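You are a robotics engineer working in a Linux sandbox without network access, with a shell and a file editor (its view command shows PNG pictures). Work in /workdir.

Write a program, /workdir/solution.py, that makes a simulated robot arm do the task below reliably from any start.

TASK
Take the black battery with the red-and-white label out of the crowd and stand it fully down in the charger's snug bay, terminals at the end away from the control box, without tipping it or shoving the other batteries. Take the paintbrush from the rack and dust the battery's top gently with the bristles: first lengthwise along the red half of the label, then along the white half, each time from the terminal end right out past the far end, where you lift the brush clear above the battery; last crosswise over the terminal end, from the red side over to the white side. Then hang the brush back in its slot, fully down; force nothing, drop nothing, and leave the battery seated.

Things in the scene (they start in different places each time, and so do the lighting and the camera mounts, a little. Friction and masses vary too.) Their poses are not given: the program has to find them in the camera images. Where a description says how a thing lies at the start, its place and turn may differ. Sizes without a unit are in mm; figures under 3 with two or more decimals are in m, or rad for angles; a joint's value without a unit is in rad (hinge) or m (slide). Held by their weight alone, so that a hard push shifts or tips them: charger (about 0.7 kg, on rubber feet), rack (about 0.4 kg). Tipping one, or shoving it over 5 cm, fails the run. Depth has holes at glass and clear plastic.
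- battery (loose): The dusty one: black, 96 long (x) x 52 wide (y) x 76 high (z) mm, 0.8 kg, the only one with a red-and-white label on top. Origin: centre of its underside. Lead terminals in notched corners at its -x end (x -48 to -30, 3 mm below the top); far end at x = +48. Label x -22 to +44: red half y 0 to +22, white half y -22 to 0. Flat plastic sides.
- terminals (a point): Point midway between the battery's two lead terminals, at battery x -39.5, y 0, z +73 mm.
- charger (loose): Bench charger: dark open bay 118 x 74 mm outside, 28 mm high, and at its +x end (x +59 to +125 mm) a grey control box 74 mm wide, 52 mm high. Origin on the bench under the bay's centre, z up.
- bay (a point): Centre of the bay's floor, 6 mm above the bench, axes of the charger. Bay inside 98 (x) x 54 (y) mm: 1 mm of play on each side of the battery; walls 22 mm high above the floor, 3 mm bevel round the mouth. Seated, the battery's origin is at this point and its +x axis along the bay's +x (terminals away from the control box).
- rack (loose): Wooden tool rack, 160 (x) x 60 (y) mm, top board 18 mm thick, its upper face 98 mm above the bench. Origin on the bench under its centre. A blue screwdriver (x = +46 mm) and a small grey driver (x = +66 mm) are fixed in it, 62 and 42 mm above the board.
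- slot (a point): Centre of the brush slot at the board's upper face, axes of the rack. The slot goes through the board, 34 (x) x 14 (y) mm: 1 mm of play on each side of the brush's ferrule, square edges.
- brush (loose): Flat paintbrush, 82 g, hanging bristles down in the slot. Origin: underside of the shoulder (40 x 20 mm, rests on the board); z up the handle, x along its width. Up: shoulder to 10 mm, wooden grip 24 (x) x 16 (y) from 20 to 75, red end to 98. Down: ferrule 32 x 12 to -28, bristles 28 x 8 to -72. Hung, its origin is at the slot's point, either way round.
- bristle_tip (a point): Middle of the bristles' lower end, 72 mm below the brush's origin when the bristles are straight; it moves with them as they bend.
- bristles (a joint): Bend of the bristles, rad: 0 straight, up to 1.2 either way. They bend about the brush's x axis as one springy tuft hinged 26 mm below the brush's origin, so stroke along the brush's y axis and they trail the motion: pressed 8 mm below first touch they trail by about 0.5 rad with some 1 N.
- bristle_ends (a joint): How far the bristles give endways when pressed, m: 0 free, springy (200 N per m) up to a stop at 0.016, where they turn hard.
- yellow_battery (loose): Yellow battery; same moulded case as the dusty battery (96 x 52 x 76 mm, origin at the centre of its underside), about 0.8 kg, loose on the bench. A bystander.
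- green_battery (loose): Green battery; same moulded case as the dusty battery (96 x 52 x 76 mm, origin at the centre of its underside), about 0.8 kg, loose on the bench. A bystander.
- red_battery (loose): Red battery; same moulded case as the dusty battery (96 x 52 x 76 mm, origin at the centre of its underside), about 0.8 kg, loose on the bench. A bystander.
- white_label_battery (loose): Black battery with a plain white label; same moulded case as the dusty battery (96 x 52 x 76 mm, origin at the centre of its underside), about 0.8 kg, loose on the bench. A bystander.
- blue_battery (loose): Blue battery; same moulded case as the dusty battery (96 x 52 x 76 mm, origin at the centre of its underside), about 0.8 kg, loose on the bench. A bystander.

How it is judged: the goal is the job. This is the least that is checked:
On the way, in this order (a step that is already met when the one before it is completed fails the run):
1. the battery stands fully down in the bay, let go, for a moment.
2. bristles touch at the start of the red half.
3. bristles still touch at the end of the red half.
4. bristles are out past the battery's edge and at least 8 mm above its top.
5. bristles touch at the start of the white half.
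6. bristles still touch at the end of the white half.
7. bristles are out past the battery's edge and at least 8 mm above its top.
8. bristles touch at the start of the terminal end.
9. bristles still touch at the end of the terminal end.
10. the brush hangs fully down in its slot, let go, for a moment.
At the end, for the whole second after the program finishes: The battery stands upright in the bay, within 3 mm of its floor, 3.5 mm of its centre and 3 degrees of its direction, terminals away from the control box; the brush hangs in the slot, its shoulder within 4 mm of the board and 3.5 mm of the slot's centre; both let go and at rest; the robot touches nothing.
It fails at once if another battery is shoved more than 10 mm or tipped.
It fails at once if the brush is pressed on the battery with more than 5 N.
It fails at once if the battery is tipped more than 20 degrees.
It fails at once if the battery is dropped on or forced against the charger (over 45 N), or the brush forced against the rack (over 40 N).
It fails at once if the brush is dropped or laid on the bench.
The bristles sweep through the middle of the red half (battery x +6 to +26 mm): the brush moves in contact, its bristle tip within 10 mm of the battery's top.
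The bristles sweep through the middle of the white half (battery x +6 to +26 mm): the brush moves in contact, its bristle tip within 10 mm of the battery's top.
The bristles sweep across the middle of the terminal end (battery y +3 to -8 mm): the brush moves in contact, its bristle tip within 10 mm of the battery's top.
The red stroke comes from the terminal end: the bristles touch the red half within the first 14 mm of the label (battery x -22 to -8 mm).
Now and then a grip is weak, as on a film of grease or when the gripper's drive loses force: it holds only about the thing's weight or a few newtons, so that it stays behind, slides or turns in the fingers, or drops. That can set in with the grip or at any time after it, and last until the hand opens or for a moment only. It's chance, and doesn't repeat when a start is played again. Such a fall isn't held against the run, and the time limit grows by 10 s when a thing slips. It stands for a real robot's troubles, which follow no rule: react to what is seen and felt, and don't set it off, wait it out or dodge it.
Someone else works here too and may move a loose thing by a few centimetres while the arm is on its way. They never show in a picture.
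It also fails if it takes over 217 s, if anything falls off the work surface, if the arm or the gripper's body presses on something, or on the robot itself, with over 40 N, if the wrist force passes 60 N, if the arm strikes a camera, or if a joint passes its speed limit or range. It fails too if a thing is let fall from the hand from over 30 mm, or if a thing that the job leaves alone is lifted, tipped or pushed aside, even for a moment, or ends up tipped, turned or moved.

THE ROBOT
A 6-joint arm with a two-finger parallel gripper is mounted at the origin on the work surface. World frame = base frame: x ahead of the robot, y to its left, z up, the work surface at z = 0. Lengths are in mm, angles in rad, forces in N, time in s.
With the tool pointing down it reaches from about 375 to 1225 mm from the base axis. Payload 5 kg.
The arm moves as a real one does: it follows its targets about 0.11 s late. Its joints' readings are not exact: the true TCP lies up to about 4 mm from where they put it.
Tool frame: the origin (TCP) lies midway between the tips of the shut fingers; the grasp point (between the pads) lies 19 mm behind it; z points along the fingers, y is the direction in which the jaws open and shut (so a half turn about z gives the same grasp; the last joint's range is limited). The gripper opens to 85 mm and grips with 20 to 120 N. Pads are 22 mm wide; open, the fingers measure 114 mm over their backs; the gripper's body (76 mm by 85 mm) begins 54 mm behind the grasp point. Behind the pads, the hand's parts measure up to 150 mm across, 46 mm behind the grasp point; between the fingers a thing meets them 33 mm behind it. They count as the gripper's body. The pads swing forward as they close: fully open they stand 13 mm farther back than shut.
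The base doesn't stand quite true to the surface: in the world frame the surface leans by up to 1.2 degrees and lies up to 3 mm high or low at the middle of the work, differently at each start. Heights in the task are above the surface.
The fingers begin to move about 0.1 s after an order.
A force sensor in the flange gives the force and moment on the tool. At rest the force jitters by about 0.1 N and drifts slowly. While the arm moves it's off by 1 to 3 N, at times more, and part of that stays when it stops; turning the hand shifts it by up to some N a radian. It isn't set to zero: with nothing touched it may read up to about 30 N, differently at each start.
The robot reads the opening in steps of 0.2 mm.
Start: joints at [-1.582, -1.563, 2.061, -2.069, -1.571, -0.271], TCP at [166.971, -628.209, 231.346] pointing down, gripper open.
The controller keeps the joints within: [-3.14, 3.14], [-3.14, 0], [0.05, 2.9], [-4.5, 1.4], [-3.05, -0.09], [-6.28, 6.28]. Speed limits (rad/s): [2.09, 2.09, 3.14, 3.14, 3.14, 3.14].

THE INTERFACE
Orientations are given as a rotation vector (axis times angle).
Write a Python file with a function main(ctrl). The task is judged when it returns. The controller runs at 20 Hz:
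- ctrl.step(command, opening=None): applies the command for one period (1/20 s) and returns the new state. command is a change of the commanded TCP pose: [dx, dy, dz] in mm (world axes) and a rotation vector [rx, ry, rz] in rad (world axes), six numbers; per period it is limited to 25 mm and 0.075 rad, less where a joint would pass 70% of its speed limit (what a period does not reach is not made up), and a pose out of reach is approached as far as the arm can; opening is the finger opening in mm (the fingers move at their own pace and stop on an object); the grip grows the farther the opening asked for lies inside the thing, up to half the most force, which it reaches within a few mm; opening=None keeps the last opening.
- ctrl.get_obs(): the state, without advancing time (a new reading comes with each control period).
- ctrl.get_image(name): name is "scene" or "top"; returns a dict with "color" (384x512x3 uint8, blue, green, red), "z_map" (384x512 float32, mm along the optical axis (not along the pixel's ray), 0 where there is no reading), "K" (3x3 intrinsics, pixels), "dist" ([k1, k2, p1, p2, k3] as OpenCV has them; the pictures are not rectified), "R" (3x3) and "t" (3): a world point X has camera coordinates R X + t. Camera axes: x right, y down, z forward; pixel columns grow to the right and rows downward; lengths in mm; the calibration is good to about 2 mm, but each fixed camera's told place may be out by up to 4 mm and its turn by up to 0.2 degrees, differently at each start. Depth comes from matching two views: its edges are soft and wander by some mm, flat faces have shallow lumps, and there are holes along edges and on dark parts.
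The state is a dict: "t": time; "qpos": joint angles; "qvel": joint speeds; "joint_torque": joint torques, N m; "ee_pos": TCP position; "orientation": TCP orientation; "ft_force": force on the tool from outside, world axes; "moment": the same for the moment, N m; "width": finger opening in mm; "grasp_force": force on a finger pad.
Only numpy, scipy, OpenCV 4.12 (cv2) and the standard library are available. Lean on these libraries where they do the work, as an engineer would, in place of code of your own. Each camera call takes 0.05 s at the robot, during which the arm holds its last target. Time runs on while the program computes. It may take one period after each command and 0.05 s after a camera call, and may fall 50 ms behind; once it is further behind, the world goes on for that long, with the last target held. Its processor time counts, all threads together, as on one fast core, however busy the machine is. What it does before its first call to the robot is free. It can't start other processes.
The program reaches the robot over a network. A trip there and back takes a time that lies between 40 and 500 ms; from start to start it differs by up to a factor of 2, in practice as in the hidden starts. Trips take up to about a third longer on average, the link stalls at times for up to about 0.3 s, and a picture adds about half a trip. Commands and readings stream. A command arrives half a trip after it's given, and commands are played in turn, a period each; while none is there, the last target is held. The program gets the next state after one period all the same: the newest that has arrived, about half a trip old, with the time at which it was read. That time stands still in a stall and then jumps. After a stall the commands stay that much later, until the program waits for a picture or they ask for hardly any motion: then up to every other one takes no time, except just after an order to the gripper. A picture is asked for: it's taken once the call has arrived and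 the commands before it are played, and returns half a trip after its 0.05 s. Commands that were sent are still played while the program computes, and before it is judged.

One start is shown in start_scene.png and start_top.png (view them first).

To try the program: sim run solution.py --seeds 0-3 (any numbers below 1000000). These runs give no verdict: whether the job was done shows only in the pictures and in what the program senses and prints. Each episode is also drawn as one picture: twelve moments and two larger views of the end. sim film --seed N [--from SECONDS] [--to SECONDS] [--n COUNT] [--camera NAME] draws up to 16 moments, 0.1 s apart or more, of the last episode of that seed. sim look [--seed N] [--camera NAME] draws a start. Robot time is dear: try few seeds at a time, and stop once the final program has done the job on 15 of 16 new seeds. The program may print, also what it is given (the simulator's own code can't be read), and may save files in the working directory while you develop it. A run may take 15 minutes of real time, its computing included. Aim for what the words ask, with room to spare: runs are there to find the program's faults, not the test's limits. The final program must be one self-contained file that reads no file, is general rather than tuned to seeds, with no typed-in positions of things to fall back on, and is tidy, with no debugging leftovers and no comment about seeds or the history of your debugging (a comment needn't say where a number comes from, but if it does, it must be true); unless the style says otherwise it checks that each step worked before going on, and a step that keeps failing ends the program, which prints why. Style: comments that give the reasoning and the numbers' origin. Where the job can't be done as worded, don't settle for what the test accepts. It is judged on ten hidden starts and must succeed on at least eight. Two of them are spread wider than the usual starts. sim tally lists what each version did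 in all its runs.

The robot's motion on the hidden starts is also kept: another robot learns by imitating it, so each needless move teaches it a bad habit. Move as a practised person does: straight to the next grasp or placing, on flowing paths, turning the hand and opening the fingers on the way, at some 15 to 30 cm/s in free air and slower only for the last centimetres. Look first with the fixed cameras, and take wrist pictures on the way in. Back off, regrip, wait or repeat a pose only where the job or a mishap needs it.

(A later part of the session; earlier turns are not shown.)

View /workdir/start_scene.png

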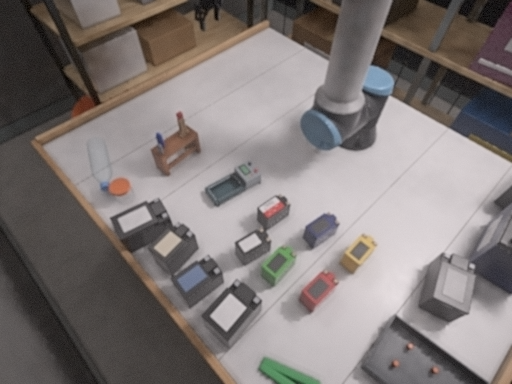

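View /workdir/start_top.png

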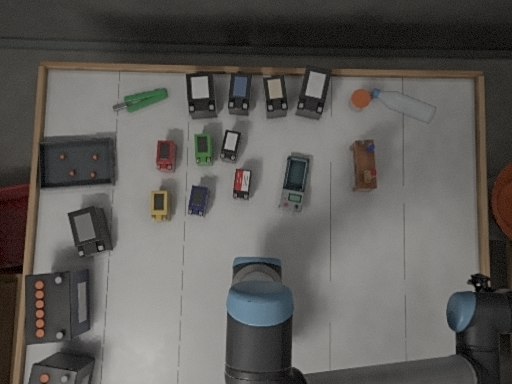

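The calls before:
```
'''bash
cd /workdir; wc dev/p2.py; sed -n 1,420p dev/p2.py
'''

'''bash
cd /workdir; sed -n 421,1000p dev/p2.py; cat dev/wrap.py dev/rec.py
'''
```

```text
  709  4433 36992 dev/p2.py


# --------------------------------------------------------------------------- motion

PERIOD = 0.05
FAST, BRISK, NEAR = 280.0, 190.0, 120.0  # mm/s: in free air, straight up or down, between things
SLIDE, FEEL = 30.0, 6.0  # mm/s: inside a fit, and where a touch may come
TURN_RATE = 1.35  # rad/s; the controller allows 1.5
TOOL_DOWN = np.diag([1.0, -1.0, -1.0])  # the tool's axes in the hand's frame
GRASP_POINT = 19.0  # above the TCP
FIRM = 45.0  # N: a sound grip reads about 60
PAD_STIFFNESS = 78.0  # measured: N of grip per mm that the fingers are ordered inside a thing


class Arm:
    """Streams smooth paths of the hand, in the bench frame, and keeps the readings."""

    def __init__(self, ctrl, bench):
        self.ctrl, self.bench = ctrl, bench
        self.poses, self.loads = [], []  # a load is force and moment (N mm), in world axes
        self.read(ctrl.get_obs())
        self.target, self.opening = self.poses[-1], 85.0
        self.sent = [self.target]
        self.lags = [10]  # periods from an order to the reading that shows it carried out
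        # The loads just before the latest touch, and just before the fingers last closed.
        self.unloaded = self.open_load = self.loads[-1]
        self.gripped = None  # width of the thing in the fingers
        self.faltered = False  # whether the present grip has been weak at any time

    def read(self, state):
        self.state = state
        tool = Rotation.from_rotvec(state["orientation"]).as_matrix()
        self.poses.append(compose(invert(self.bench), pose_of(state["ee_pos"], tool @ TOOL_DOWN)))
        self.loads.append(np.r_[state["ft_force"], state["moment"] * 1000])

    def step(self, target):
        old, new = compose(self.bench, self.target), compose(self.bench, target)
        turn = Rotation.from_matrix(axes(new) @ axes(old).T).as_rotvec()
        self.read(self.ctrl.step(np.r_[new[:3] - old[:3], turn], self.opening))
        self.target = target.copy()
        self.sent.append(self.target)
        if gap(self.poses[-1], self.poses[-2]) > 5:  # only a fast move shows the lag clearly
            recent = np.array(self.sent[:-25:-1])
            self.lags.append(np.linalg.norm((recent - self.poses[-1])[:, :3], axis=1).argmin())

    def hold(self, seconds):
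        for _ in range(round(seconds / PERIOD)):
            self.step(self.target)

    def catch_up(self):
        """Hold still until the readings show the end of the last order."""
        self.hold(PERIOD * (np.percentile(self.lags[-40:], 80) + 3))
        for _ in range(20):
            if np.ptp(self.poses[-4:], axis=0)[:3].max() < 0.15:
                break
            self.step(self.target)

    def load_change(self, before):
        """Force and moment in the hand's frame, compared with an earlier load."""
        return (np.mean(self.loads[-4:], axis=0) - before).reshape(2, 3) @ axes(self.target)

    def path(self, legs, blend):
        """Poses, one per period, along legs of (pose, speed).  Averaging the polyline over
        `blend` seconds rounds its corners and ramps the speed up and down."""
        points, times = [self.target], [0.0]
        for point, speed in legs:
            point = turned_near(point, points[-1][YAW])
            change = point - points[-1]
            times.append(times[-1] + max(np.linalg.norm(change[:3]) / speed,
                                         np.linalg.norm(change[3:]) / TURN_RATE, 1e-3))
            points.append(point)
        kernel = np.hanning(round(blend / PERIOD) + 2)[1:-1]
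        clock = PERIOD * np.arange(2 - len(kernel), times[-1] / PERIOD + len(kernel))
        return np.stack([np.convolve(np.interp(clock, times, c), kernel / kernel.sum(), "valid")
                         for c in np.transpose(points)], 1)

    def move(self, legs, blend=0.45, watch=None):
        """Follow the legs.  If watch() turns false, brake along the path and return False."""
        path = self.path(legs, blend)
        for i, target in enumerate(path):
            self.step(target)
            if watch and not watch():
                for ahead in (0.8, 1.4, 1.8, 2.0):
                    self.step(np.array([np.interp(i + ahead, range(len(path)), c) for c in path.T]))
                return False
        return True

    def holding(self):
        """The fingers are ordered 6 mm inside the thing, so they close further if it is gone."""
        return self.gripped is not None and abs(self.state["width"] - self.gripped) < 3

    def secure(self):
        sound = self.holding() and self.state["grasp_force"] > FIRM
        self.faltered |= not sound
        return sound

    def grip(self, width):
        """Close firmly on a thing of this width; a grip that stays feeble is taken anew."""
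        for _ in range(3):
            self.opening, self.gripped, feeble = width - 6, width, 0
            for _ in range(50):
                self.step(self.target)
                if self.secure():
                    self.faltered = False
                    return True
                if self.state["width"] > width + 6:
                    self.open_load = np.mean(self.loads[-2:], axis=0)
                feeble += self.state["grasp_force"] > 1
                if feeble > 8 or self.state["width"] < width - 4:
                    break
            missed = not self.holding()
            self.release(width + 10)
            self.catch_up()
            if missed:
                break
        return False

    def release(self, opening):
        """Orders are played in turn, so a move given after this one starts with the hand open."""
        self.opening, self.gripped = opening, None
        self.hold(0.15)

    def lower(self, goal, fit, first_touch, clear, lead):
        """Lower the held thing into a fit until it touches; returns the hand's height then.

        The arm is so stiff (some 30 N/mm) and the readings so late that no force could be
        stopped in time.  So the grip is eased until the thing would slide in the fingers at
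        a harmless force, and wherever it may touch (at the mouth, from the hand's height
        first_touch down to clear, and on the floor, at goal) the orders stay within `lead`
        of the last height that was read to be free.
        """
        def at(height):
            return raised(goal, height - goal[Z])

        legs = [(at(first_touch + 25), BRISK), (at(first_touch + 10), NEAR),
                (at(first_touch + 1), 40), (at(clear - lead), FEEL), (raised(goal, 1.5), SLIDE),
                (raised(goal, -5), FEEL)]
        legs = [leg for leg in legs if leg[0][Z] < self.target[Z]]
        if gap(goal, self.target) > 1:
            legs.insert(0, (at(self.target[Z]), NEAR if self.target[Z] > first_touch + 10 else FEEL))
        path = list(self.path(legs, 0.3))
        weak = self.faltered and self.opening < fit.width - 1
        free, idle, trim = self.loads[-5:], 0, 0.0
        while idle < 60:
            # A grip that has gone weak yields as it is, and would drop the thing if eased.
            grip = self.state["grasp_force"]
            weak = weak and grip < FIRM
            if not weak:
                if grip < 2.5 * fit.light_grip:  # trim slowly, as the reading is late
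                    trim += 0.05 * (grip - fit.light_grip) / PAD_STIFFNESS
                self.opening = fit.light_opening + np.clip(trim, -0.02, 0.06)

            height = self.poses[-1][Z] + fit.sag
            lowest = min(height, first_touch if height > clear else goal[Z] + 1.5) - lead
            if not weak and grip > 2 * fit.light_grip and height > clear and idle < 30:
                lowest = max(lowest, first_touch)
            moving = bool(path) and path[0][Z] >= lowest
            self.step(path.pop(0) if moving else self.target)
            idle = 0 if moving else idle + 1

            self.unloaded = np.median(free[-7:], axis=0)
            height, push = self.poses[-1][Z] + fit.sag, (self.loads[-1] - self.unloaded)[Z]
            if height > first_touch + 4:
                limit = 8.0  # the sensor is off by up to 3 N while the arm moves fast
            else:
                limit = fit.weak_touch if weak else fit.touch if height > clear else fit.seated
            if push > limit:
                return height
            if height > first_touch or push < 0.5:
                free.append(self.loads[-1])
            if not path and height < self.target[Z] + 0.3:
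                break
        return None


class Fit(NamedTuple):
    """How a thing is lowered into its place."""
    width: float  # across the fingers
    sag: float  # measured: how far the arm gives under its weight
    light_grip: float
    touch: float  # upward force that means it has caught on the mouth
    weak_touch: float  # any touch, if the grip has gone weak
    seated: float  # upward force that means it is fully down

    @property
    def light_opening(self):
        return self.width - self.light_grip / PAD_STIFFNESS


# A thing was measured to slide at twice the grip.  So the light grips bear twice the battery's
# weight and ten times the brush's, yet give way well below the 45 N and 40 N that are allowed.
IN_BAY = Fit(BATTERY_WIDTH, sag=0.6, light_grip=8.0, touch=3.5, weak_touch=3.5, seated=10.0)
IN_SLOT = Fit(HANDLE_THICKNESS, sag=0.0, light_grip=5.0, touch=2.5, weak_touch=1.3, seated=4.0)


# ------------------------------------------------------------------------------ job

ATTEMPTS = 4
# The hand in the thing's frame.  The pads are well on it, and it can still slide up by
# 10 mm or more before it meets the palm, 52 mm above the TCP.
BATTERY_GRASP, BRUSH_GRASP = pose(z=38.0), pose(z=56.0)
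HEADROOM = 16.0  # kept above whatever is passed over
INNER_REACH = 440.0  # paths keep this far from the base; the arm's limit is 375

PRESS = 8.5  # below first touch: about 1 N, and far from both losing touch and the 5 N limit
STROKE_SPEED = 85.0
DRAG = 50.0  # N mm; measured: the trailing bristles give about 150, noise about 15
# Strokes in the battery's frame: (name, direction, place across it, landing, the edge it leaves).
STROKES = (("red half", 0.0, 11.0, -34.0, 48.0),
           ("white half", 0.0, -11.0, -34.0, 48.0),
           ("terminal end", -np.pi / 2, -37.0, -22.0, 26.0))
TRAIL = 24.0  # the most the tip lags behind the handle: 46 mm of tuft bent by 0.55 rad
# Offsets (along, across the slot) tried if the ferrule lands on the slot's edge: steps of
# less than the 2 mm of play, across first, since gripping may have rocked the rack that way.
SLOT_SEARCH = ((0, 1.3), (0, -1.3), (1.5, 0), (-1.5, 0), (1.5, 1.3), (-1.5, 1.3),
               (-1.5, -1.3), (1.5, -1.3), (0, -2.7), (0, 2.7), (3, 0), (-3, 0))


class Job:
    """Things' poses are kept as the scene camera sees them; adding `shift` gives the arm's."""

    def __init__(self, ctrl):
        self.ctrl = ctrl
        # The top camera has the clearest view, but only until the arm is over the work.
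        top = Camera(ctrl.get_image("top"), softness=0.5)
        self.camera = Camera(ctrl.get_image("scene"), softness=0.9)
        # Each camera's bench height is out by more than the bench is (3 mm), so halve it.
        self.arm = Arm(ctrl, bench_frame((top.plane + self.camera.plane) / 2 * [1, 1, 0.5]))

        found, offsets = [], []
        for name, shape in (("battery", BATTERY), ("charger", CHARGER), ("rack", RACK_WITH_BRUSH)):
            from_top = top.search(shape, *self.about(top.find_anywhere(shape)[0]))[0]
            seen, score = self.camera.find_near(shape, from_top, reach=24)
            if score < 0.55:
                seen, score = self.camera.find_near(shape, self.camera.find_anywhere(shape)[0], 24)
            if score < 0.55:
                raise Failure(f"the {name} is not to be seen")
            found.append(seen)
            offsets.append(from_top - seen)
        self.battery, self.charger, self.rack = found
        offset = pose(*np.median(offsets, axis=0)[:2])
        self.shift = offset / 2  # until the hand is seen, trust the two cameras alike
        self.hand_seen = False

        # Whatever stands about, apart from the battery and the rack, which are known better.
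        points = top.cloud(40, 130) - offset[:3]
        points = points[np.hypot(points[:, 0], points[:, 1]) > 330]
        for where, half_size in ((self.battery, (58, 36)), (self.rack, (105, 55))):
            points = points[(abs(carry(invert(where), points)[:, :2]) > half_size).any(1)]
        self.clutter = points
        self.brush_in_rack = True
        self.held = None  # pose of the held thing in the hand's frame
        self.brush_taken = None  # the hand's pose, and the rack's, when the brush was gripped
        self.slot_side = 0  # on which side of that pose the slot's middle was felt to be

    @staticmethod
    def about(rough):
        return rough, 12, rough[YAW] + np.radians(np.arange(-9, 10, 3))

    # ---- seeing

    def look(self):
        """Take a picture, update `shift` from the wrist's ring, and return the hand as seen."""
        self.arm.hold(0.15)  # the arm follows 0.11 s late
        camera = self.camera
        camera.load(self.ctrl.get_image("scene"))
        self.arm.read(self.ctrl.get_obs())
        expected = self.arm.target - self.shift
        hand, quality = camera.fit(WRIST, expected, (X, Y, Z), depth_weight=5)
        if quality > 0.4 and abs(hand - expected).max() < (6 if self.hand_seen else 18):
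            # The height is taken only once: a constant error cancels between a grasp and
            # the placing that follows, whereas a changing one does not.
            known = 2 if self.hand_seen else 3
            self.shift[:known] = (self.arm.target - hand)[:known]
            self.hand_seen = True
        else:
            hand = expected

        # The hand is left out of the other fits: palm, body, and the fingers' linkages.
        half = self.arm.state["width"] / 2
        camera.blank_out(carry(hand, np.vstack(peg(0, 0, 40, 125, 250))))
        camera.blank_out(carry(hand, np.vstack(box(-22, 22, -40, 40, 60, 90)
                                               + [disc(0, 0, 38, 125)])))
        for side in (-1, 1):
            behind_battery = self.arm.gripped == BATTERY_WIDTH \
                and side * carry(invert(hand), camera.eye)[Y] < 0
            outline = np.vstack([rect(-12, 12, half - 1, half + 12, 40 if behind_battery else 2),
                                 rect(-15, 15, half - 3, half + 30, 55),
                                 rect(-17, 17, 0, half + 30, 100)])
            camera.blank_out(carry(hand, outline * [1, side, 1]))
        return hand

    def refind(self, name, shape, last, moved=2.5):
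        """A thing's pose in the latest picture; the earlier one, from a clearer view, stands
        unless the thing has moved."""
        found, score = self.camera.find_near(shape, last)
        if score < 0.45:
            raise Failure(f"the {name} is no longer to be seen")
        still = gap(found, last) < moved and abs(wrap(found[YAW] - last[YAW])) < np.radians(2)
        return last if still else found

    def measure_held(self, shape, hand):
        """The held thing's pose in the hand as seen.  Flat pads let it only slide down
        between them and turn about the jaws' axis."""
        pivot = pose(z=GRASP_POINT)
        options = [compose(pivot + pose(pitch=turn), raised(self.held - pivot, -slide))
                   for turn in np.radians(np.arange(-48, 49, 6)) for slide in range(-8, 41, 4)]
        best = options[self.camera.best_by_depth(shape, np.array([compose(hand, p) for p in options]))]
        # The slim brush, at times seen edge-on, shows a slight turn too poorly to fit it.
        turned = abs(best[PITCH] - self.held[PITCH]) > np.radians(10)
        slight = (X, Z, PITCH) if shape is LIFTED_BATTERY else (Z,)
        seen, quality = self.camera.fit(shape, self.held, slight, hand, depth_weight=15)
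        if turned or abs(best[Z] - seen[Z]) > 5:
            start, free = (best, (X, Z, PITCH)) if turned else (raised(seen, best[Z] - seen[Z]), slight)
            other, other_quality = self.camera.fit(shape, start, free, hand, depth_weight=15)
            if other_quality > quality + (0.01 if self.arm.faltered else 0.05):
                seen = other
        return seen

    # ---- getting about

    def route(self, goal, hang=0.0, lift=0.0):
        """Legs to goal, like a string drawn taut over whatever stands near the straight line.
        hang is how far the load reaches below the TCP; lift, how far to go straight up first."""
        start = self.arm.target
        # Half the open hand or the load, and 40 mm for a rack that somebody has moved.
        radius = 95.0 if self.arm.gripped is None else 65.0
        goal = turned_near(goal, start[YAW])
        if abs(goal[YAW]) > 1.5 * np.pi:  # the last joint ends at a full turn
            goal[YAW] -= 2 * np.pi * np.sign(goal[YAW])
        along = np.linspace(0, 1, max(int(gap(start, goal) / 15), 8))
        line = start + along[:, None] * (goal - start)
        reach = np.hypot(line[:, X], line[:, Y])
        line[:, :2] *= np.maximum(1, min(INNER_REACH, reach[0], reach[-1]) / reach)[:, None]

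        tops = [(x, y, SLOT[Z]) for x in range(-80, 81, 20) for y in (-30, 30)]
        tops += [(46, -10, 162), (66, 15, 142)]  # the two screwdrivers
        if self.brush_in_rack:
            tops.append((SLOT[X], 0, SLOT[Z] + BRUSH_TOP))
        things = [self.clutter, carry(self.rack, tops), carry(self.charger, rect(59, 125, -37, 37, 59))]
        if self.arm.gripped != BATTERY_WIDTH:
            things.append(carry(self.battery, [(x, y, BATTERY_HEIGHT) for x in range(-48, 49, 24)
                                               for y in (-26, 26)]))
        things = np.vstack(things) + self.shift[:3]
        near = np.hypot(line[:, :1] - things[:, 0], line[:, 1:2] - things[:, 1]) < radius
        need = np.where(near, things[:, 2], 0).max(1) + HEADROOM + hang
        need[[0, -1]] = np.maximum(need[[0, -1]], [start[Z] + lift, goal[Z]])
        hull = ConvexHull(np.c_[np.r_[along, 0, 1], np.r_[need, -1000, -1000]]).vertices
        upper = np.sort(hull[hull < len(along)])
        line[:, Z] = np.interp(along, along[upper], need[upper])
        return [(line[0], BRISK), *[(p, FAST) for p in line[1:]], (goal, BRISK)]

    def hand_for(self, where):
        """The hand's pose that brings the held thing to a place the camera has seen."""
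        return compose(where + self.shift, invert(self.held))

    # ---- the battery

    def locate_battery(self, disturbed):
        """Find the battery in the latest picture; after a fall it may be anywhere, or lean."""
        found, score = self.camera.find_near(BATTERY, self.battery)
        if score < 0.6:  # the battery with the white label scores up to 0.5
            rough, score = max((self.camera.find_anywhere(BATTERY, base)
                                for base in (0, 16, BAY_RIM, BATTERY_HEIGHT)), key=lambda f: f[1])
            found, disturbed = self.camera.find_near(BATTERY, rough, reach=15)[0], True
        if score < 0.6:
            return False
        if disturbed:
            free = self.camera.fit(BATTERY, found, range(6), depth_weight=5)[0]
            level = abs(free[PITCH:]).max() < np.radians(4)
            if level and abs(free[Z] - BAY_FLOOR / 2) < 8:
                found[Z] = BAY_FLOOR if gap(free, self.charger) < 10 else 0.0
                found = self.camera.fit(BATTERY, found * [1, 1, 1, 1, 0, 0])[0]
            else:
                found = free
        self.battery = found
        return True

    def battery_seated(self):
        """By the latest pose; the bay's walls leave no place between seated and far off."""
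        error = compose(invert(compose(self.charger, SEAT)), self.battery)
        return abs(error[:3]).max() < 5 and abs(error[3:]).max() < np.radians(4)

    def reach_battery(self, disturbed):
        """Bring the hand to just above the battery and find it from there."""
        for attempt in range(3):
            if attempt or not disturbed:  # after a mishap, first look from where the hand is
                # Stopping a little short keeps the hand out of the camera's line of sight.
                away = self.battery[:2] - self.camera.eye[:2]
                hover = compose(self.battery, BATTERY_GRASP) * [1, 1, 1, 1, 0, 0] + self.shift
                hover += pose(*20 * away / np.linalg.norm(away), 80 + 40 * (attempt == 2))
                self.arm.opening = BATTERY_WIDTH + 16
                self.arm.move(self.route(turned_near(hover, self.arm.target[YAW], np.pi)))
            self.look()
            if self.locate_battery(disturbed) and (
                    self.battery_seated() or gap(self.battery + self.shift, self.arm.target) < 90):
                return
        raise Failure("the battery is not to be seen standing upright")

    def grasp_battery(self):
        arm = self.arm
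        # A finger is 14.5 mm thick; it goes down the middle of the narrower gap.
        beside = carry(invert(self.battery), self.clutter[self.clutter[:, 2] > 50])
        beside = abs(beside[(abs(beside[:, 0]) < 20) & (abs(beside[:, 1]) > 32), 1])
        room = np.sort(np.r_[beside, [99] * 3])[2] - BATTERY_WIDTH / 2  # two may be noise
        arm.opening = BATTERY_WIDTH + np.clip(room - 14.5, 6, 16)
        grasp = compose(self.battery, BATTERY_GRASP)
        if abs(wrap(grasp[YAW] - arm.target[YAW])) > np.pi / 2:
            grasp = compose(grasp, pose(yaw=np.pi))
        self.held = compose(invert(grasp), self.battery)
        grasp += self.shift
        above = compose(grasp, pose(z=60))
        if arm.target[Z] < above[Z] - 15:
            arm.move([(raised(arm.target, above[Z] - arm.target[Z]), NEAR)])
        arm.move([(above, NEAR), (grasp, NEAR)])
        return arm.grip(BATTERY_WIDTH)

    def put_battery_back(self, grasp):
        """Stand a badly held battery where it came from, which also sets it straight."""
        arm = self.arm
```

```text
        grasp = turned_near(grasp, arm.target[YAW], np.pi)
        above = raised(grasp, min(34, arm.target[Z] - grasp[Z]))
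        # It may hang as much as 30 mm lower than it did.
        legs = self.route(above, BATTERY_GRASP[Z] + 25) if gap(grasp, arm.target) > 5 else []
        if arm.move([*legs, (above, BRISK)], watch=arm.holding):
            arm.opening = IN_BAY.light_opening
            arm.hold(0.1)
            arm.move([(grasp, 60)], blend=0.3)
            arm.release(BATTERY_WIDTH + 12)
            arm.move([(raised(grasp, 75), BRISK)])

    def place_battery(self):
        """Carry the gripped battery to the bay and lower it in; True if it felt seated."""
        arm, grasp = self.arm, self.arm.target
        # Cruising over the other batteries it is also in good view against the bench.
        cruise = BATTERY_HEIGHT + HEADROOM + 2
        hover = self.hand_for(raised(self.charger, cruise))
        arrived = arm.move(self.route(hover, BATTERY_GRASP[Z], lift=40), watch=arm.secure)
        if not arrived and arm.secure():  # weak for a moment only, but it may hang lower now
            arrived = arm.move(self.route(raised(hover, 10), BATTERY_GRASP[Z] + 25), watch=arm.secure)
        if arrived:
            hand = self.look()
            seen = self.measure_held(LIFTED_BATTERY, hand)
            slip = abs(seen - self.held)
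            arrived = arm.secure() and slip[Z] < 8 and slip[PITCH] < np.radians(7)
        if not arrived:
            if arm.holding():
                self.put_battery_back(grasp)
            arm.release(BATTERY_WIDTH + 16)
            return False
        self.charger = self.refind("charger", CHARGER, self.charger)

        # Its outline beside the charger's tells where it hangs.  Unless it has slipped, its
        # height is known better from how far it was lifted, and it is square to the hand.
        hanging = compose(hand, seen)
        if not arm.faltered:
            hanging[Z:] = compose(arm.target - self.shift, raised(self.held, -IN_BAY.sag))[Z:]
        outline = self.camera.fit(LIFTED_BATTERY, hanging, (X, Y))[0]
        print('outline', carry(invert(hand), outline[:3]), carry(invert(hand), hanging[:3]))
        # Across, the fingers have centred it under the ring: a second opinion, as good.
        across = carry(invert(hand), outline[:3])[Y]
        outline[:3] -= across / 2 * axes(hand)[:, Y]
        self.held = compose(invert(arm.target - self.shift), outline)
        seat = compose(self.charger, SEAT)
        goal = turned_near(self.hand_for(seat), arm.target[YAW])
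        self.battery = seat
        seated = self.insert_battery(goal, doubt=4.0 if arm.faltered else 1.2)
        arm.release(BATTERY_WIDTH + 10)
        if not seated:
            arm.move([(raised(arm.target, 75), BRISK)])
        return seated

    def insert_battery(self, goal, doubt):
        """Lower it in; from a touch on the bevel, the moment tells which way to shift."""
        arm = self.arm
        mouth = goal[Z] + BAY_RIM - BAY_FLOOR
        first_touch, clear = mouth + doubt, mouth - 2 - doubt
        for _ in range(2 * ATTEMPTS):
            touch = arm.lower(goal, IN_BAY, first_touch, clear, lead=1.5)
            if touch is None or touch < (goal[Z] + mouth) / 2:
                return touch is not None
            arm.catch_up()
            force, moment = arm.load_change(arm.unloaded)
            print('force', force, moment)
            if force[Z] < IN_BAY.touch:  # it has slid off the bevel into the bay
                first_touch, clear = arm.target[Z], min(clear, arm.target[Z] - 0.5)
                continue
            lever = 265 - self.held[Z]  # measured: the sensor is 265 mm above the TCP
            contact = np.array([-moment[Y] - lever * force[X], moment[X] - lever * force[Y]]) / force[Z]
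            print('contact', contact)
            # A touch along one side can lie anywhere on it; squaring plays that part down.
            edge = np.clip(contact / [48, 26], -1, 1)
            nudge = -edge * abs(edge) / np.linalg.norm(edge ** 2) * 1.9  # under the 2 mm of play
            goal = turned_near(compose(goal, pose(*nudge)), goal[YAW])
            first_touch, clear = touch + 1, min(clear, touch - 2)
            # Sliding has slackened the light grip, which might now let the battery sink.
            arm.opening = IN_BAY.light_opening - 0.1
            arm.move([(raised(arm.target, touch + 1.5 - arm.target[Z]), SLIDE)], blend=0.15)
        raise Failure("the battery keeps catching on the bay's mouth")

    def seat_battery(self):
        """Ends over the brush, with a picture in which the battery is seated."""
        for attempt in range(ATTEMPTS + 1):
            self.reach_battery(disturbed=attempt > 0)
            if not self.battery_seated():
                if not self.grasp_battery():
                    self.arm.move([(raised(self.arm.target, 75), BRISK)])
                    continue
                if not self.place_battery():
                    continue
            self.reach_brush()
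            # Somebody may have moved the charger, and the battery with it.
            self.charger = self.refind("charger", LOADED_CHARGER, self.charger)
            self.battery = compose(self.charger, SEAT)
            if not self.locate_battery(disturbed=True) or self.battery_seated():
                return  # it was felt to seat, so being hidden by the arm is no objection
        raise Failure("the battery could not be seated in the bay")

    # ---- the brush

    def reach_brush(self):
        hover = compose(compose(self.rack, SLOT), pose(z=BRUSH_TOP + HEADROOM + 2)) + self.shift
        legs = self.route(turned_near(hover, self.arm.target[YAW], np.pi))
        self.arm.move(legs)
        self.look()

    def brush_in_slot(self):
        """The brush's pose if the latest picture shows it in the slot, else None."""
        self.rack = self.refind("rack", RACK_WITH_BRUSH, self.rack, moved=1.0)
        hung = compose(self.rack, SLOT)
        handle = self.camera.search(HANDLE, hung, 9, [hung[YAW]])[1]
        return hung if handle > 0.4 else None

    def take_brush(self):
        """From above the rack, with a fresh picture."""
        arm = self.arm
        for attempt in range(ATTEMPTS):
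            if attempt:
                self.reach_brush()
            hung = self.brush_in_slot()
            if hung is None:
                raise Failure("the brush is not in the rack")
            hung = turned_near(hung, arm.target[YAW], np.pi)
            grasp = compose(hung, BRUSH_GRASP) + self.shift
            arm.opening = HANDLE_THICKNESS + 20
            arm.move([(raised(grasp, 54), NEAR), (grasp, NEAR)])
            if arm.grip(HANDLE_THICKNESS):
                # If the fingers have had to pull the brush over, its slot's middle lies a
                # little toward the side it pulls back to; the moment shows that side.
                pull = (arm.loads[-1] - arm.open_load)[3:] @ axes(grasp)[:, X]
                self.slot_side = np.sign(pull) * (abs(pull) > 60)
                print('pull', pull)
                self.held, self.brush_in_rack = invert(BRUSH_GRASP), False
                self.brush_taken = grasp, self.rack
                return
        raise Failure("the brush cannot be gripped")

    def stroke_poses(self, stroke, yaw, press):
        """The stroke's frame (x along it, origin on the battery's top), and a function that
        gives the hand's pose for the straight bristles' tip at (distance along, height)."""
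        _, direction, across, _, _ = stroke
        frame = compose(compose(self.battery, pose(z=BATTERY_HEIGHT, yaw=direction)), pose(y=across))
        # The bristles bend along the brush's y axis, either way.
        turn = turned_near(pose(yaw=frame[YAW] + np.pi / 2), yaw, np.pi)[YAW] - frame[YAW]

        def hand(along, height):
            return turned_near(self.hand_for(compose(
                frame, pose(along, 0, height + BRISTLE_REACH, turn))), frame[YAW] + turn)
        return frame, hand

    def stroke_yaw(self, stroke):
        """Lengthwise strokes turn the hand back toward the middle of its range; the cross
        stroke has it turned as for the rack again."""
        rack_yaw = self.brush_taken[0][YAW]
        return rack_yaw if stroke[1] else rack_yaw - np.copysign(np.pi / 2, rack_yaw)

    def stroke_start(self, stroke):
        return self.stroke_poses(stroke, self.stroke_yaw(stroke), 0)[1](stroke[3] - 8, 20)

    def sweep(self, strokes, press):
        """All the strokes as one flowing path; True if the grip held throughout."""
        legs = []
        for stroke in strokes:
            _, _, _, landing, edge = stroke
            _, hand = self.stroke_poses(stroke, self.stroke_yaw(stroke), press)
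            # Landing on a slant makes the bristles trail instead of being stubbed.
            legs += [(hand(landing - 8, 20), FAST), (hand(landing - 4, 4), NEAR),
                     (hand(landing + press, -press), 60), (hand(edge + TRAIL, -press), STROKE_SPEED),
                     (hand(edge + TRAIL + 10, 24), NEAR)]
        return legs

    def stroke_felt(self, stroke, since):
        """Whether the bristles dragged all along the stroke, by the readings from `since` on."""
        _, _, _, landing, edge = stroke
        frame, hand = self.stroke_poses(stroke, self.stroke_yaw(stroke), 0)
        poses, origin = np.array(self.arm.poses[since:]), hand(0, 0)
        along, across, height = ((poses - origin)[:, :3] @ axes(frame)).T
        # The sensor's zero shifts as the hand turns, so take it at this stroke's own turn.
        facing = abs(wrap(poses[:, YAW] - origin[YAW])) < 0.1
        drag = np.array(self.arm.loads[since:])[:, 3:] @ axes(frame)[:, Y]
        free = facing & (height > 4)
        on_line = facing & (height < 0) & (abs(across) < 4)
        halves = [on_line & (along > a) & (along < b)
                  for a, b in ((landing + 12, 12), (12, edge + 4))]
        felt = [np.median(drag[half]) - np.median(drag[free]) if half.any() and free.any() else 0
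                for half in halves]
        print("drag", stroke[0], np.round(felt))
        return min(felt) > DRAG

    def check_brush(self, hand):
        """Whether the brush is still held as it was; if it has slipped, note how it now sits."""
        if not self.arm.holding():
            return False
        seen = self.measure_held(BRUSH, hand)
        slip = abs(seen - self.held)
        # The fit is good to about 3 mm, so a grip that felt sound gets the benefit of the doubt.
        slipped = slip[Z] > (5 if self.arm.faltered else 9) or slip[PITCH] > np.radians(8)
        if slipped:
            self.held = seen
        return not slipped

    def over_slot(self):
        """The hand's pose for the brush hung, from where it was taken: going back to the
        same joint angles is more exact than any picture."""
        grasp, rack_then = self.brush_taken
        slot = compose(grasp, invert(BRUSH_GRASP) + pose(y=0.6 * self.slot_side)) - self.shift
        slot = compose(compose(self.rack, invert(rack_then)), slot)
        return turned_near(self.hand_for(slot), grasp[YAW])

    def to_rack(self):
        """Legs to where the bristles are just above the slot."""
        hang = BRISTLE_REACH - self.held[Z] + 15 * self.arm.faltered
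        hover = raised(self.over_slot(), hang + self.held[Z] + HEADROOM)
        return self.route(hover, hang)

    def insert_brush(self, doubt):
        """Lower the brush into the slot and let go; True if it felt fully down."""
        arm, centre = self.arm, self.over_slot()
        goal, lead = centre, 1.8
        first_touch, clear = centre[Z] + FERRULE_LENGTH + np.array([doubt, -doubt - 0.4])
        offsets = [(x, y * (self.slot_side or 1)) for x, y in SLOT_SEARCH]
        while offsets:
            touch = arm.lower(goal, IN_SLOT, first_touch, clear, lead)
            if touch is None or touch < goal[Z] + FERRULE_LENGTH / 2:
                arm.release(HANDLE_THICKNESS + 20)
                self.brush_in_rack = True
                return
            arm.catch_up()
            resting = arm.poses[-1][Z]
            print('push', arm.load_change(arm.unloaded)[0])
            if arm.load_change(arm.unloaded)[0][Z] < IN_SLOT.weak_touch:  # it has gone in after all
                first_touch, clear = resting, min(clear, resting - 0.5)
                continue
            # It rests on the slot's edge, whose height is thus known: short pecks will do.
            if centre[Z] + FERRULE_LENGTH - resting > doubt + 7:
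                break  # it has slid so far up that it would meet the palm
            goal = turned_near(compose(centre, pose(*offsets.pop(0))), centre[YAW])
            goal[Z] = resting + 0.4 - FERRULE_LENGTH
            first_touch, clear, lead = resting + 0.4, resting - 0.6, 1.0
            arm.move([(raised(arm.target, resting + 2 - arm.target[Z]), SLIDE)], blend=0.15)
        raise Failure("the brush does not go into its slot")

    def dust(self):
        """Take the brush, make the strokes and hang it up.  After a slip it is hung up and
        taken anew, and the strokes go on from the first one that was not felt."""
        arm, todo, press = self.arm, list(STROKES), PRESS
        for _ in range(ATTEMPTS):
            self.take_brush()
            since = len(arm.poses)
            hang = BRISTLE_REACH + BRUSH_GRASP[Z]
            sound = arm.move(self.route(self.stroke_start(todo[0]), hang), watch=arm.secure)
            if sound:
                hand = self.look()
                self.battery = self.refind("battery", BATTERY, self.battery, moved=0.0)
                sound = self.check_brush(hand)
            if sound:
                legs = self.sweep(todo, press)
                sound = arm.move(legs, blend=0.3, watch=arm.secure)
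            if arm.holding():
                arm.move(self.to_rack(), watch=arm.holding)
            if arm.holding():
                hand = self.look()
                self.rack = self.refind("rack", EMPTY_RACK, self.rack)
                while todo and self.stroke_felt(todo[0], since):
                    todo.pop(0)
                if sound and todo:
                    press += 3
                steady = self.check_brush(hand) and not arm.faltered
            if arm.holding():
                self.insert_brush(doubt=1.0 if steady else 6.0)
            else:
                arm.release(HANDLE_THICKNESS + 20)
                self.brush_in_rack = True
            self.reach_brush()
            if not todo:
                if self.brush_in_slot() is None:
                    raise Failure("the brush is not in the rack")
                return
        raise Failure(f"the bristles were not felt on the {todo[0][0]}")


def main(ctrl):
    try:
        job = Job(ctrl)
        job.seat_battery()
        job.dust()
        print("Done: the battery is seated and dusted, and the brush is back in its slot.")
    except Failure as reason:
        print(f"Stopped: {reason}.")


_main=main
def _trace(cls,name,show=lambda r:r):
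    f=getattr(cls,name)
    def g(self,*a,**k):
        if name in('place_battery','grasp_battery','insert_battery','take_brush','insert_brush','to_rack','sweep','reach_brush','reach_battery','put_battery_back'):_r.tag=name
        t=_r.get_obs()['t'];r=f(self,*a,**k);s=show(self,a,r)
        if s is not None:print('%.1f-%.1f'%(t,_r.get_obs()['t']),name,s)
        return r
    setattr(cls,name,g)
def main(ctrl):
    global _r
    np.set_printoptions(precision=1,suppress=True);_r=Rec(ctrl);D=lambda p:np.r_[p[:3],np.degrees(wrap(p[3:]))]
    _trace(Job,'__init__',lambda s,a,r:(setattr(_r,'job',s),f'{D(s.battery)[[0,1,3]]} {D(s.charger)[[0,1,3]]} {D(s.rack)[[0,1,3]]}')[1])
    _trace(Job,'look',lambda s,a,r:(s.arm.target-r)[:3])
    _trace(Job,'refind',lambda s,a,r:None if r is a[2] else f'{a[0]} {D(r-a[2])[[0,1,3]]}')
    _trace(Job,'measure_held',lambda s,a,r:f'{D(r-s.held)[[0,2,4]]} faltered {s.arm.faltered}')
    _trace(Job,'locate_battery',lambda s,a,r:f'{r} {D(compose(invert(s.charger),s.battery))}' if a or r else r)
    _trace(Arm,'lower',lambda s,a,r:f'touch {r if r is None else round(r-a[0][2],1)} grip {s.state["grasp_force"]:.1f}')
    _trace(Arm,'move',lambda s,a,r:None if r else f'INTERRUPTED at {s.target[:3]} w {s.state["width"]:.1f} f {s.state["grasp_force"]:.1f}')
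    _trace(Arm,'grip',lambda s,a,r:None if r else r)
    for n in('place_battery','grasp_battery','insert_battery','take_brush','insert_brush','to_rack','sweep','reach_brush','reach_battery','put_battery_back'):_trace(Job,n,lambda s,a,r:None)
    try:_main(_r)
    finally:_r.save()


import pickle as _p, time as _t
class Rec:
    def __init__(s,c): s.c=c;s.log=[];s.pics=[];s.tag='';s.job=None;s.extra={};s.name='/workdir/data/run_%s.pk'
    def get_obs(s): return s.c.get_obs()
    def step(s,cmd,opening=None):
        o=s.c.step(cmd,opening);s.log.append((s.tag,np.array(cmd),opening,o));return o
    def get_image(s,n):
        im=s.c.get_image(n);j=s.job
        s.pics.append(dict(n=n,im=im,o=s.c.get_obs(),i=len(s.log),tag=s.tag,**(dict(target=j.arm.target.copy(),bench=j.arm.bench,shift=j.shift.copy(),battery=j.battery.copy(),charger=j.charger.copy(),rack=j.rack.copy()) if j else {})));return im
    def save(s):
        k='%d_%d'%(abs(s.pics[0]['im']['t'][0]*1000)%100000,_t.time()%100000);print('saved',k)
        _p.dump(dict(log=s.log,pics=s.pics,extra=s.extra),open(s.name%k,'wb'))
```

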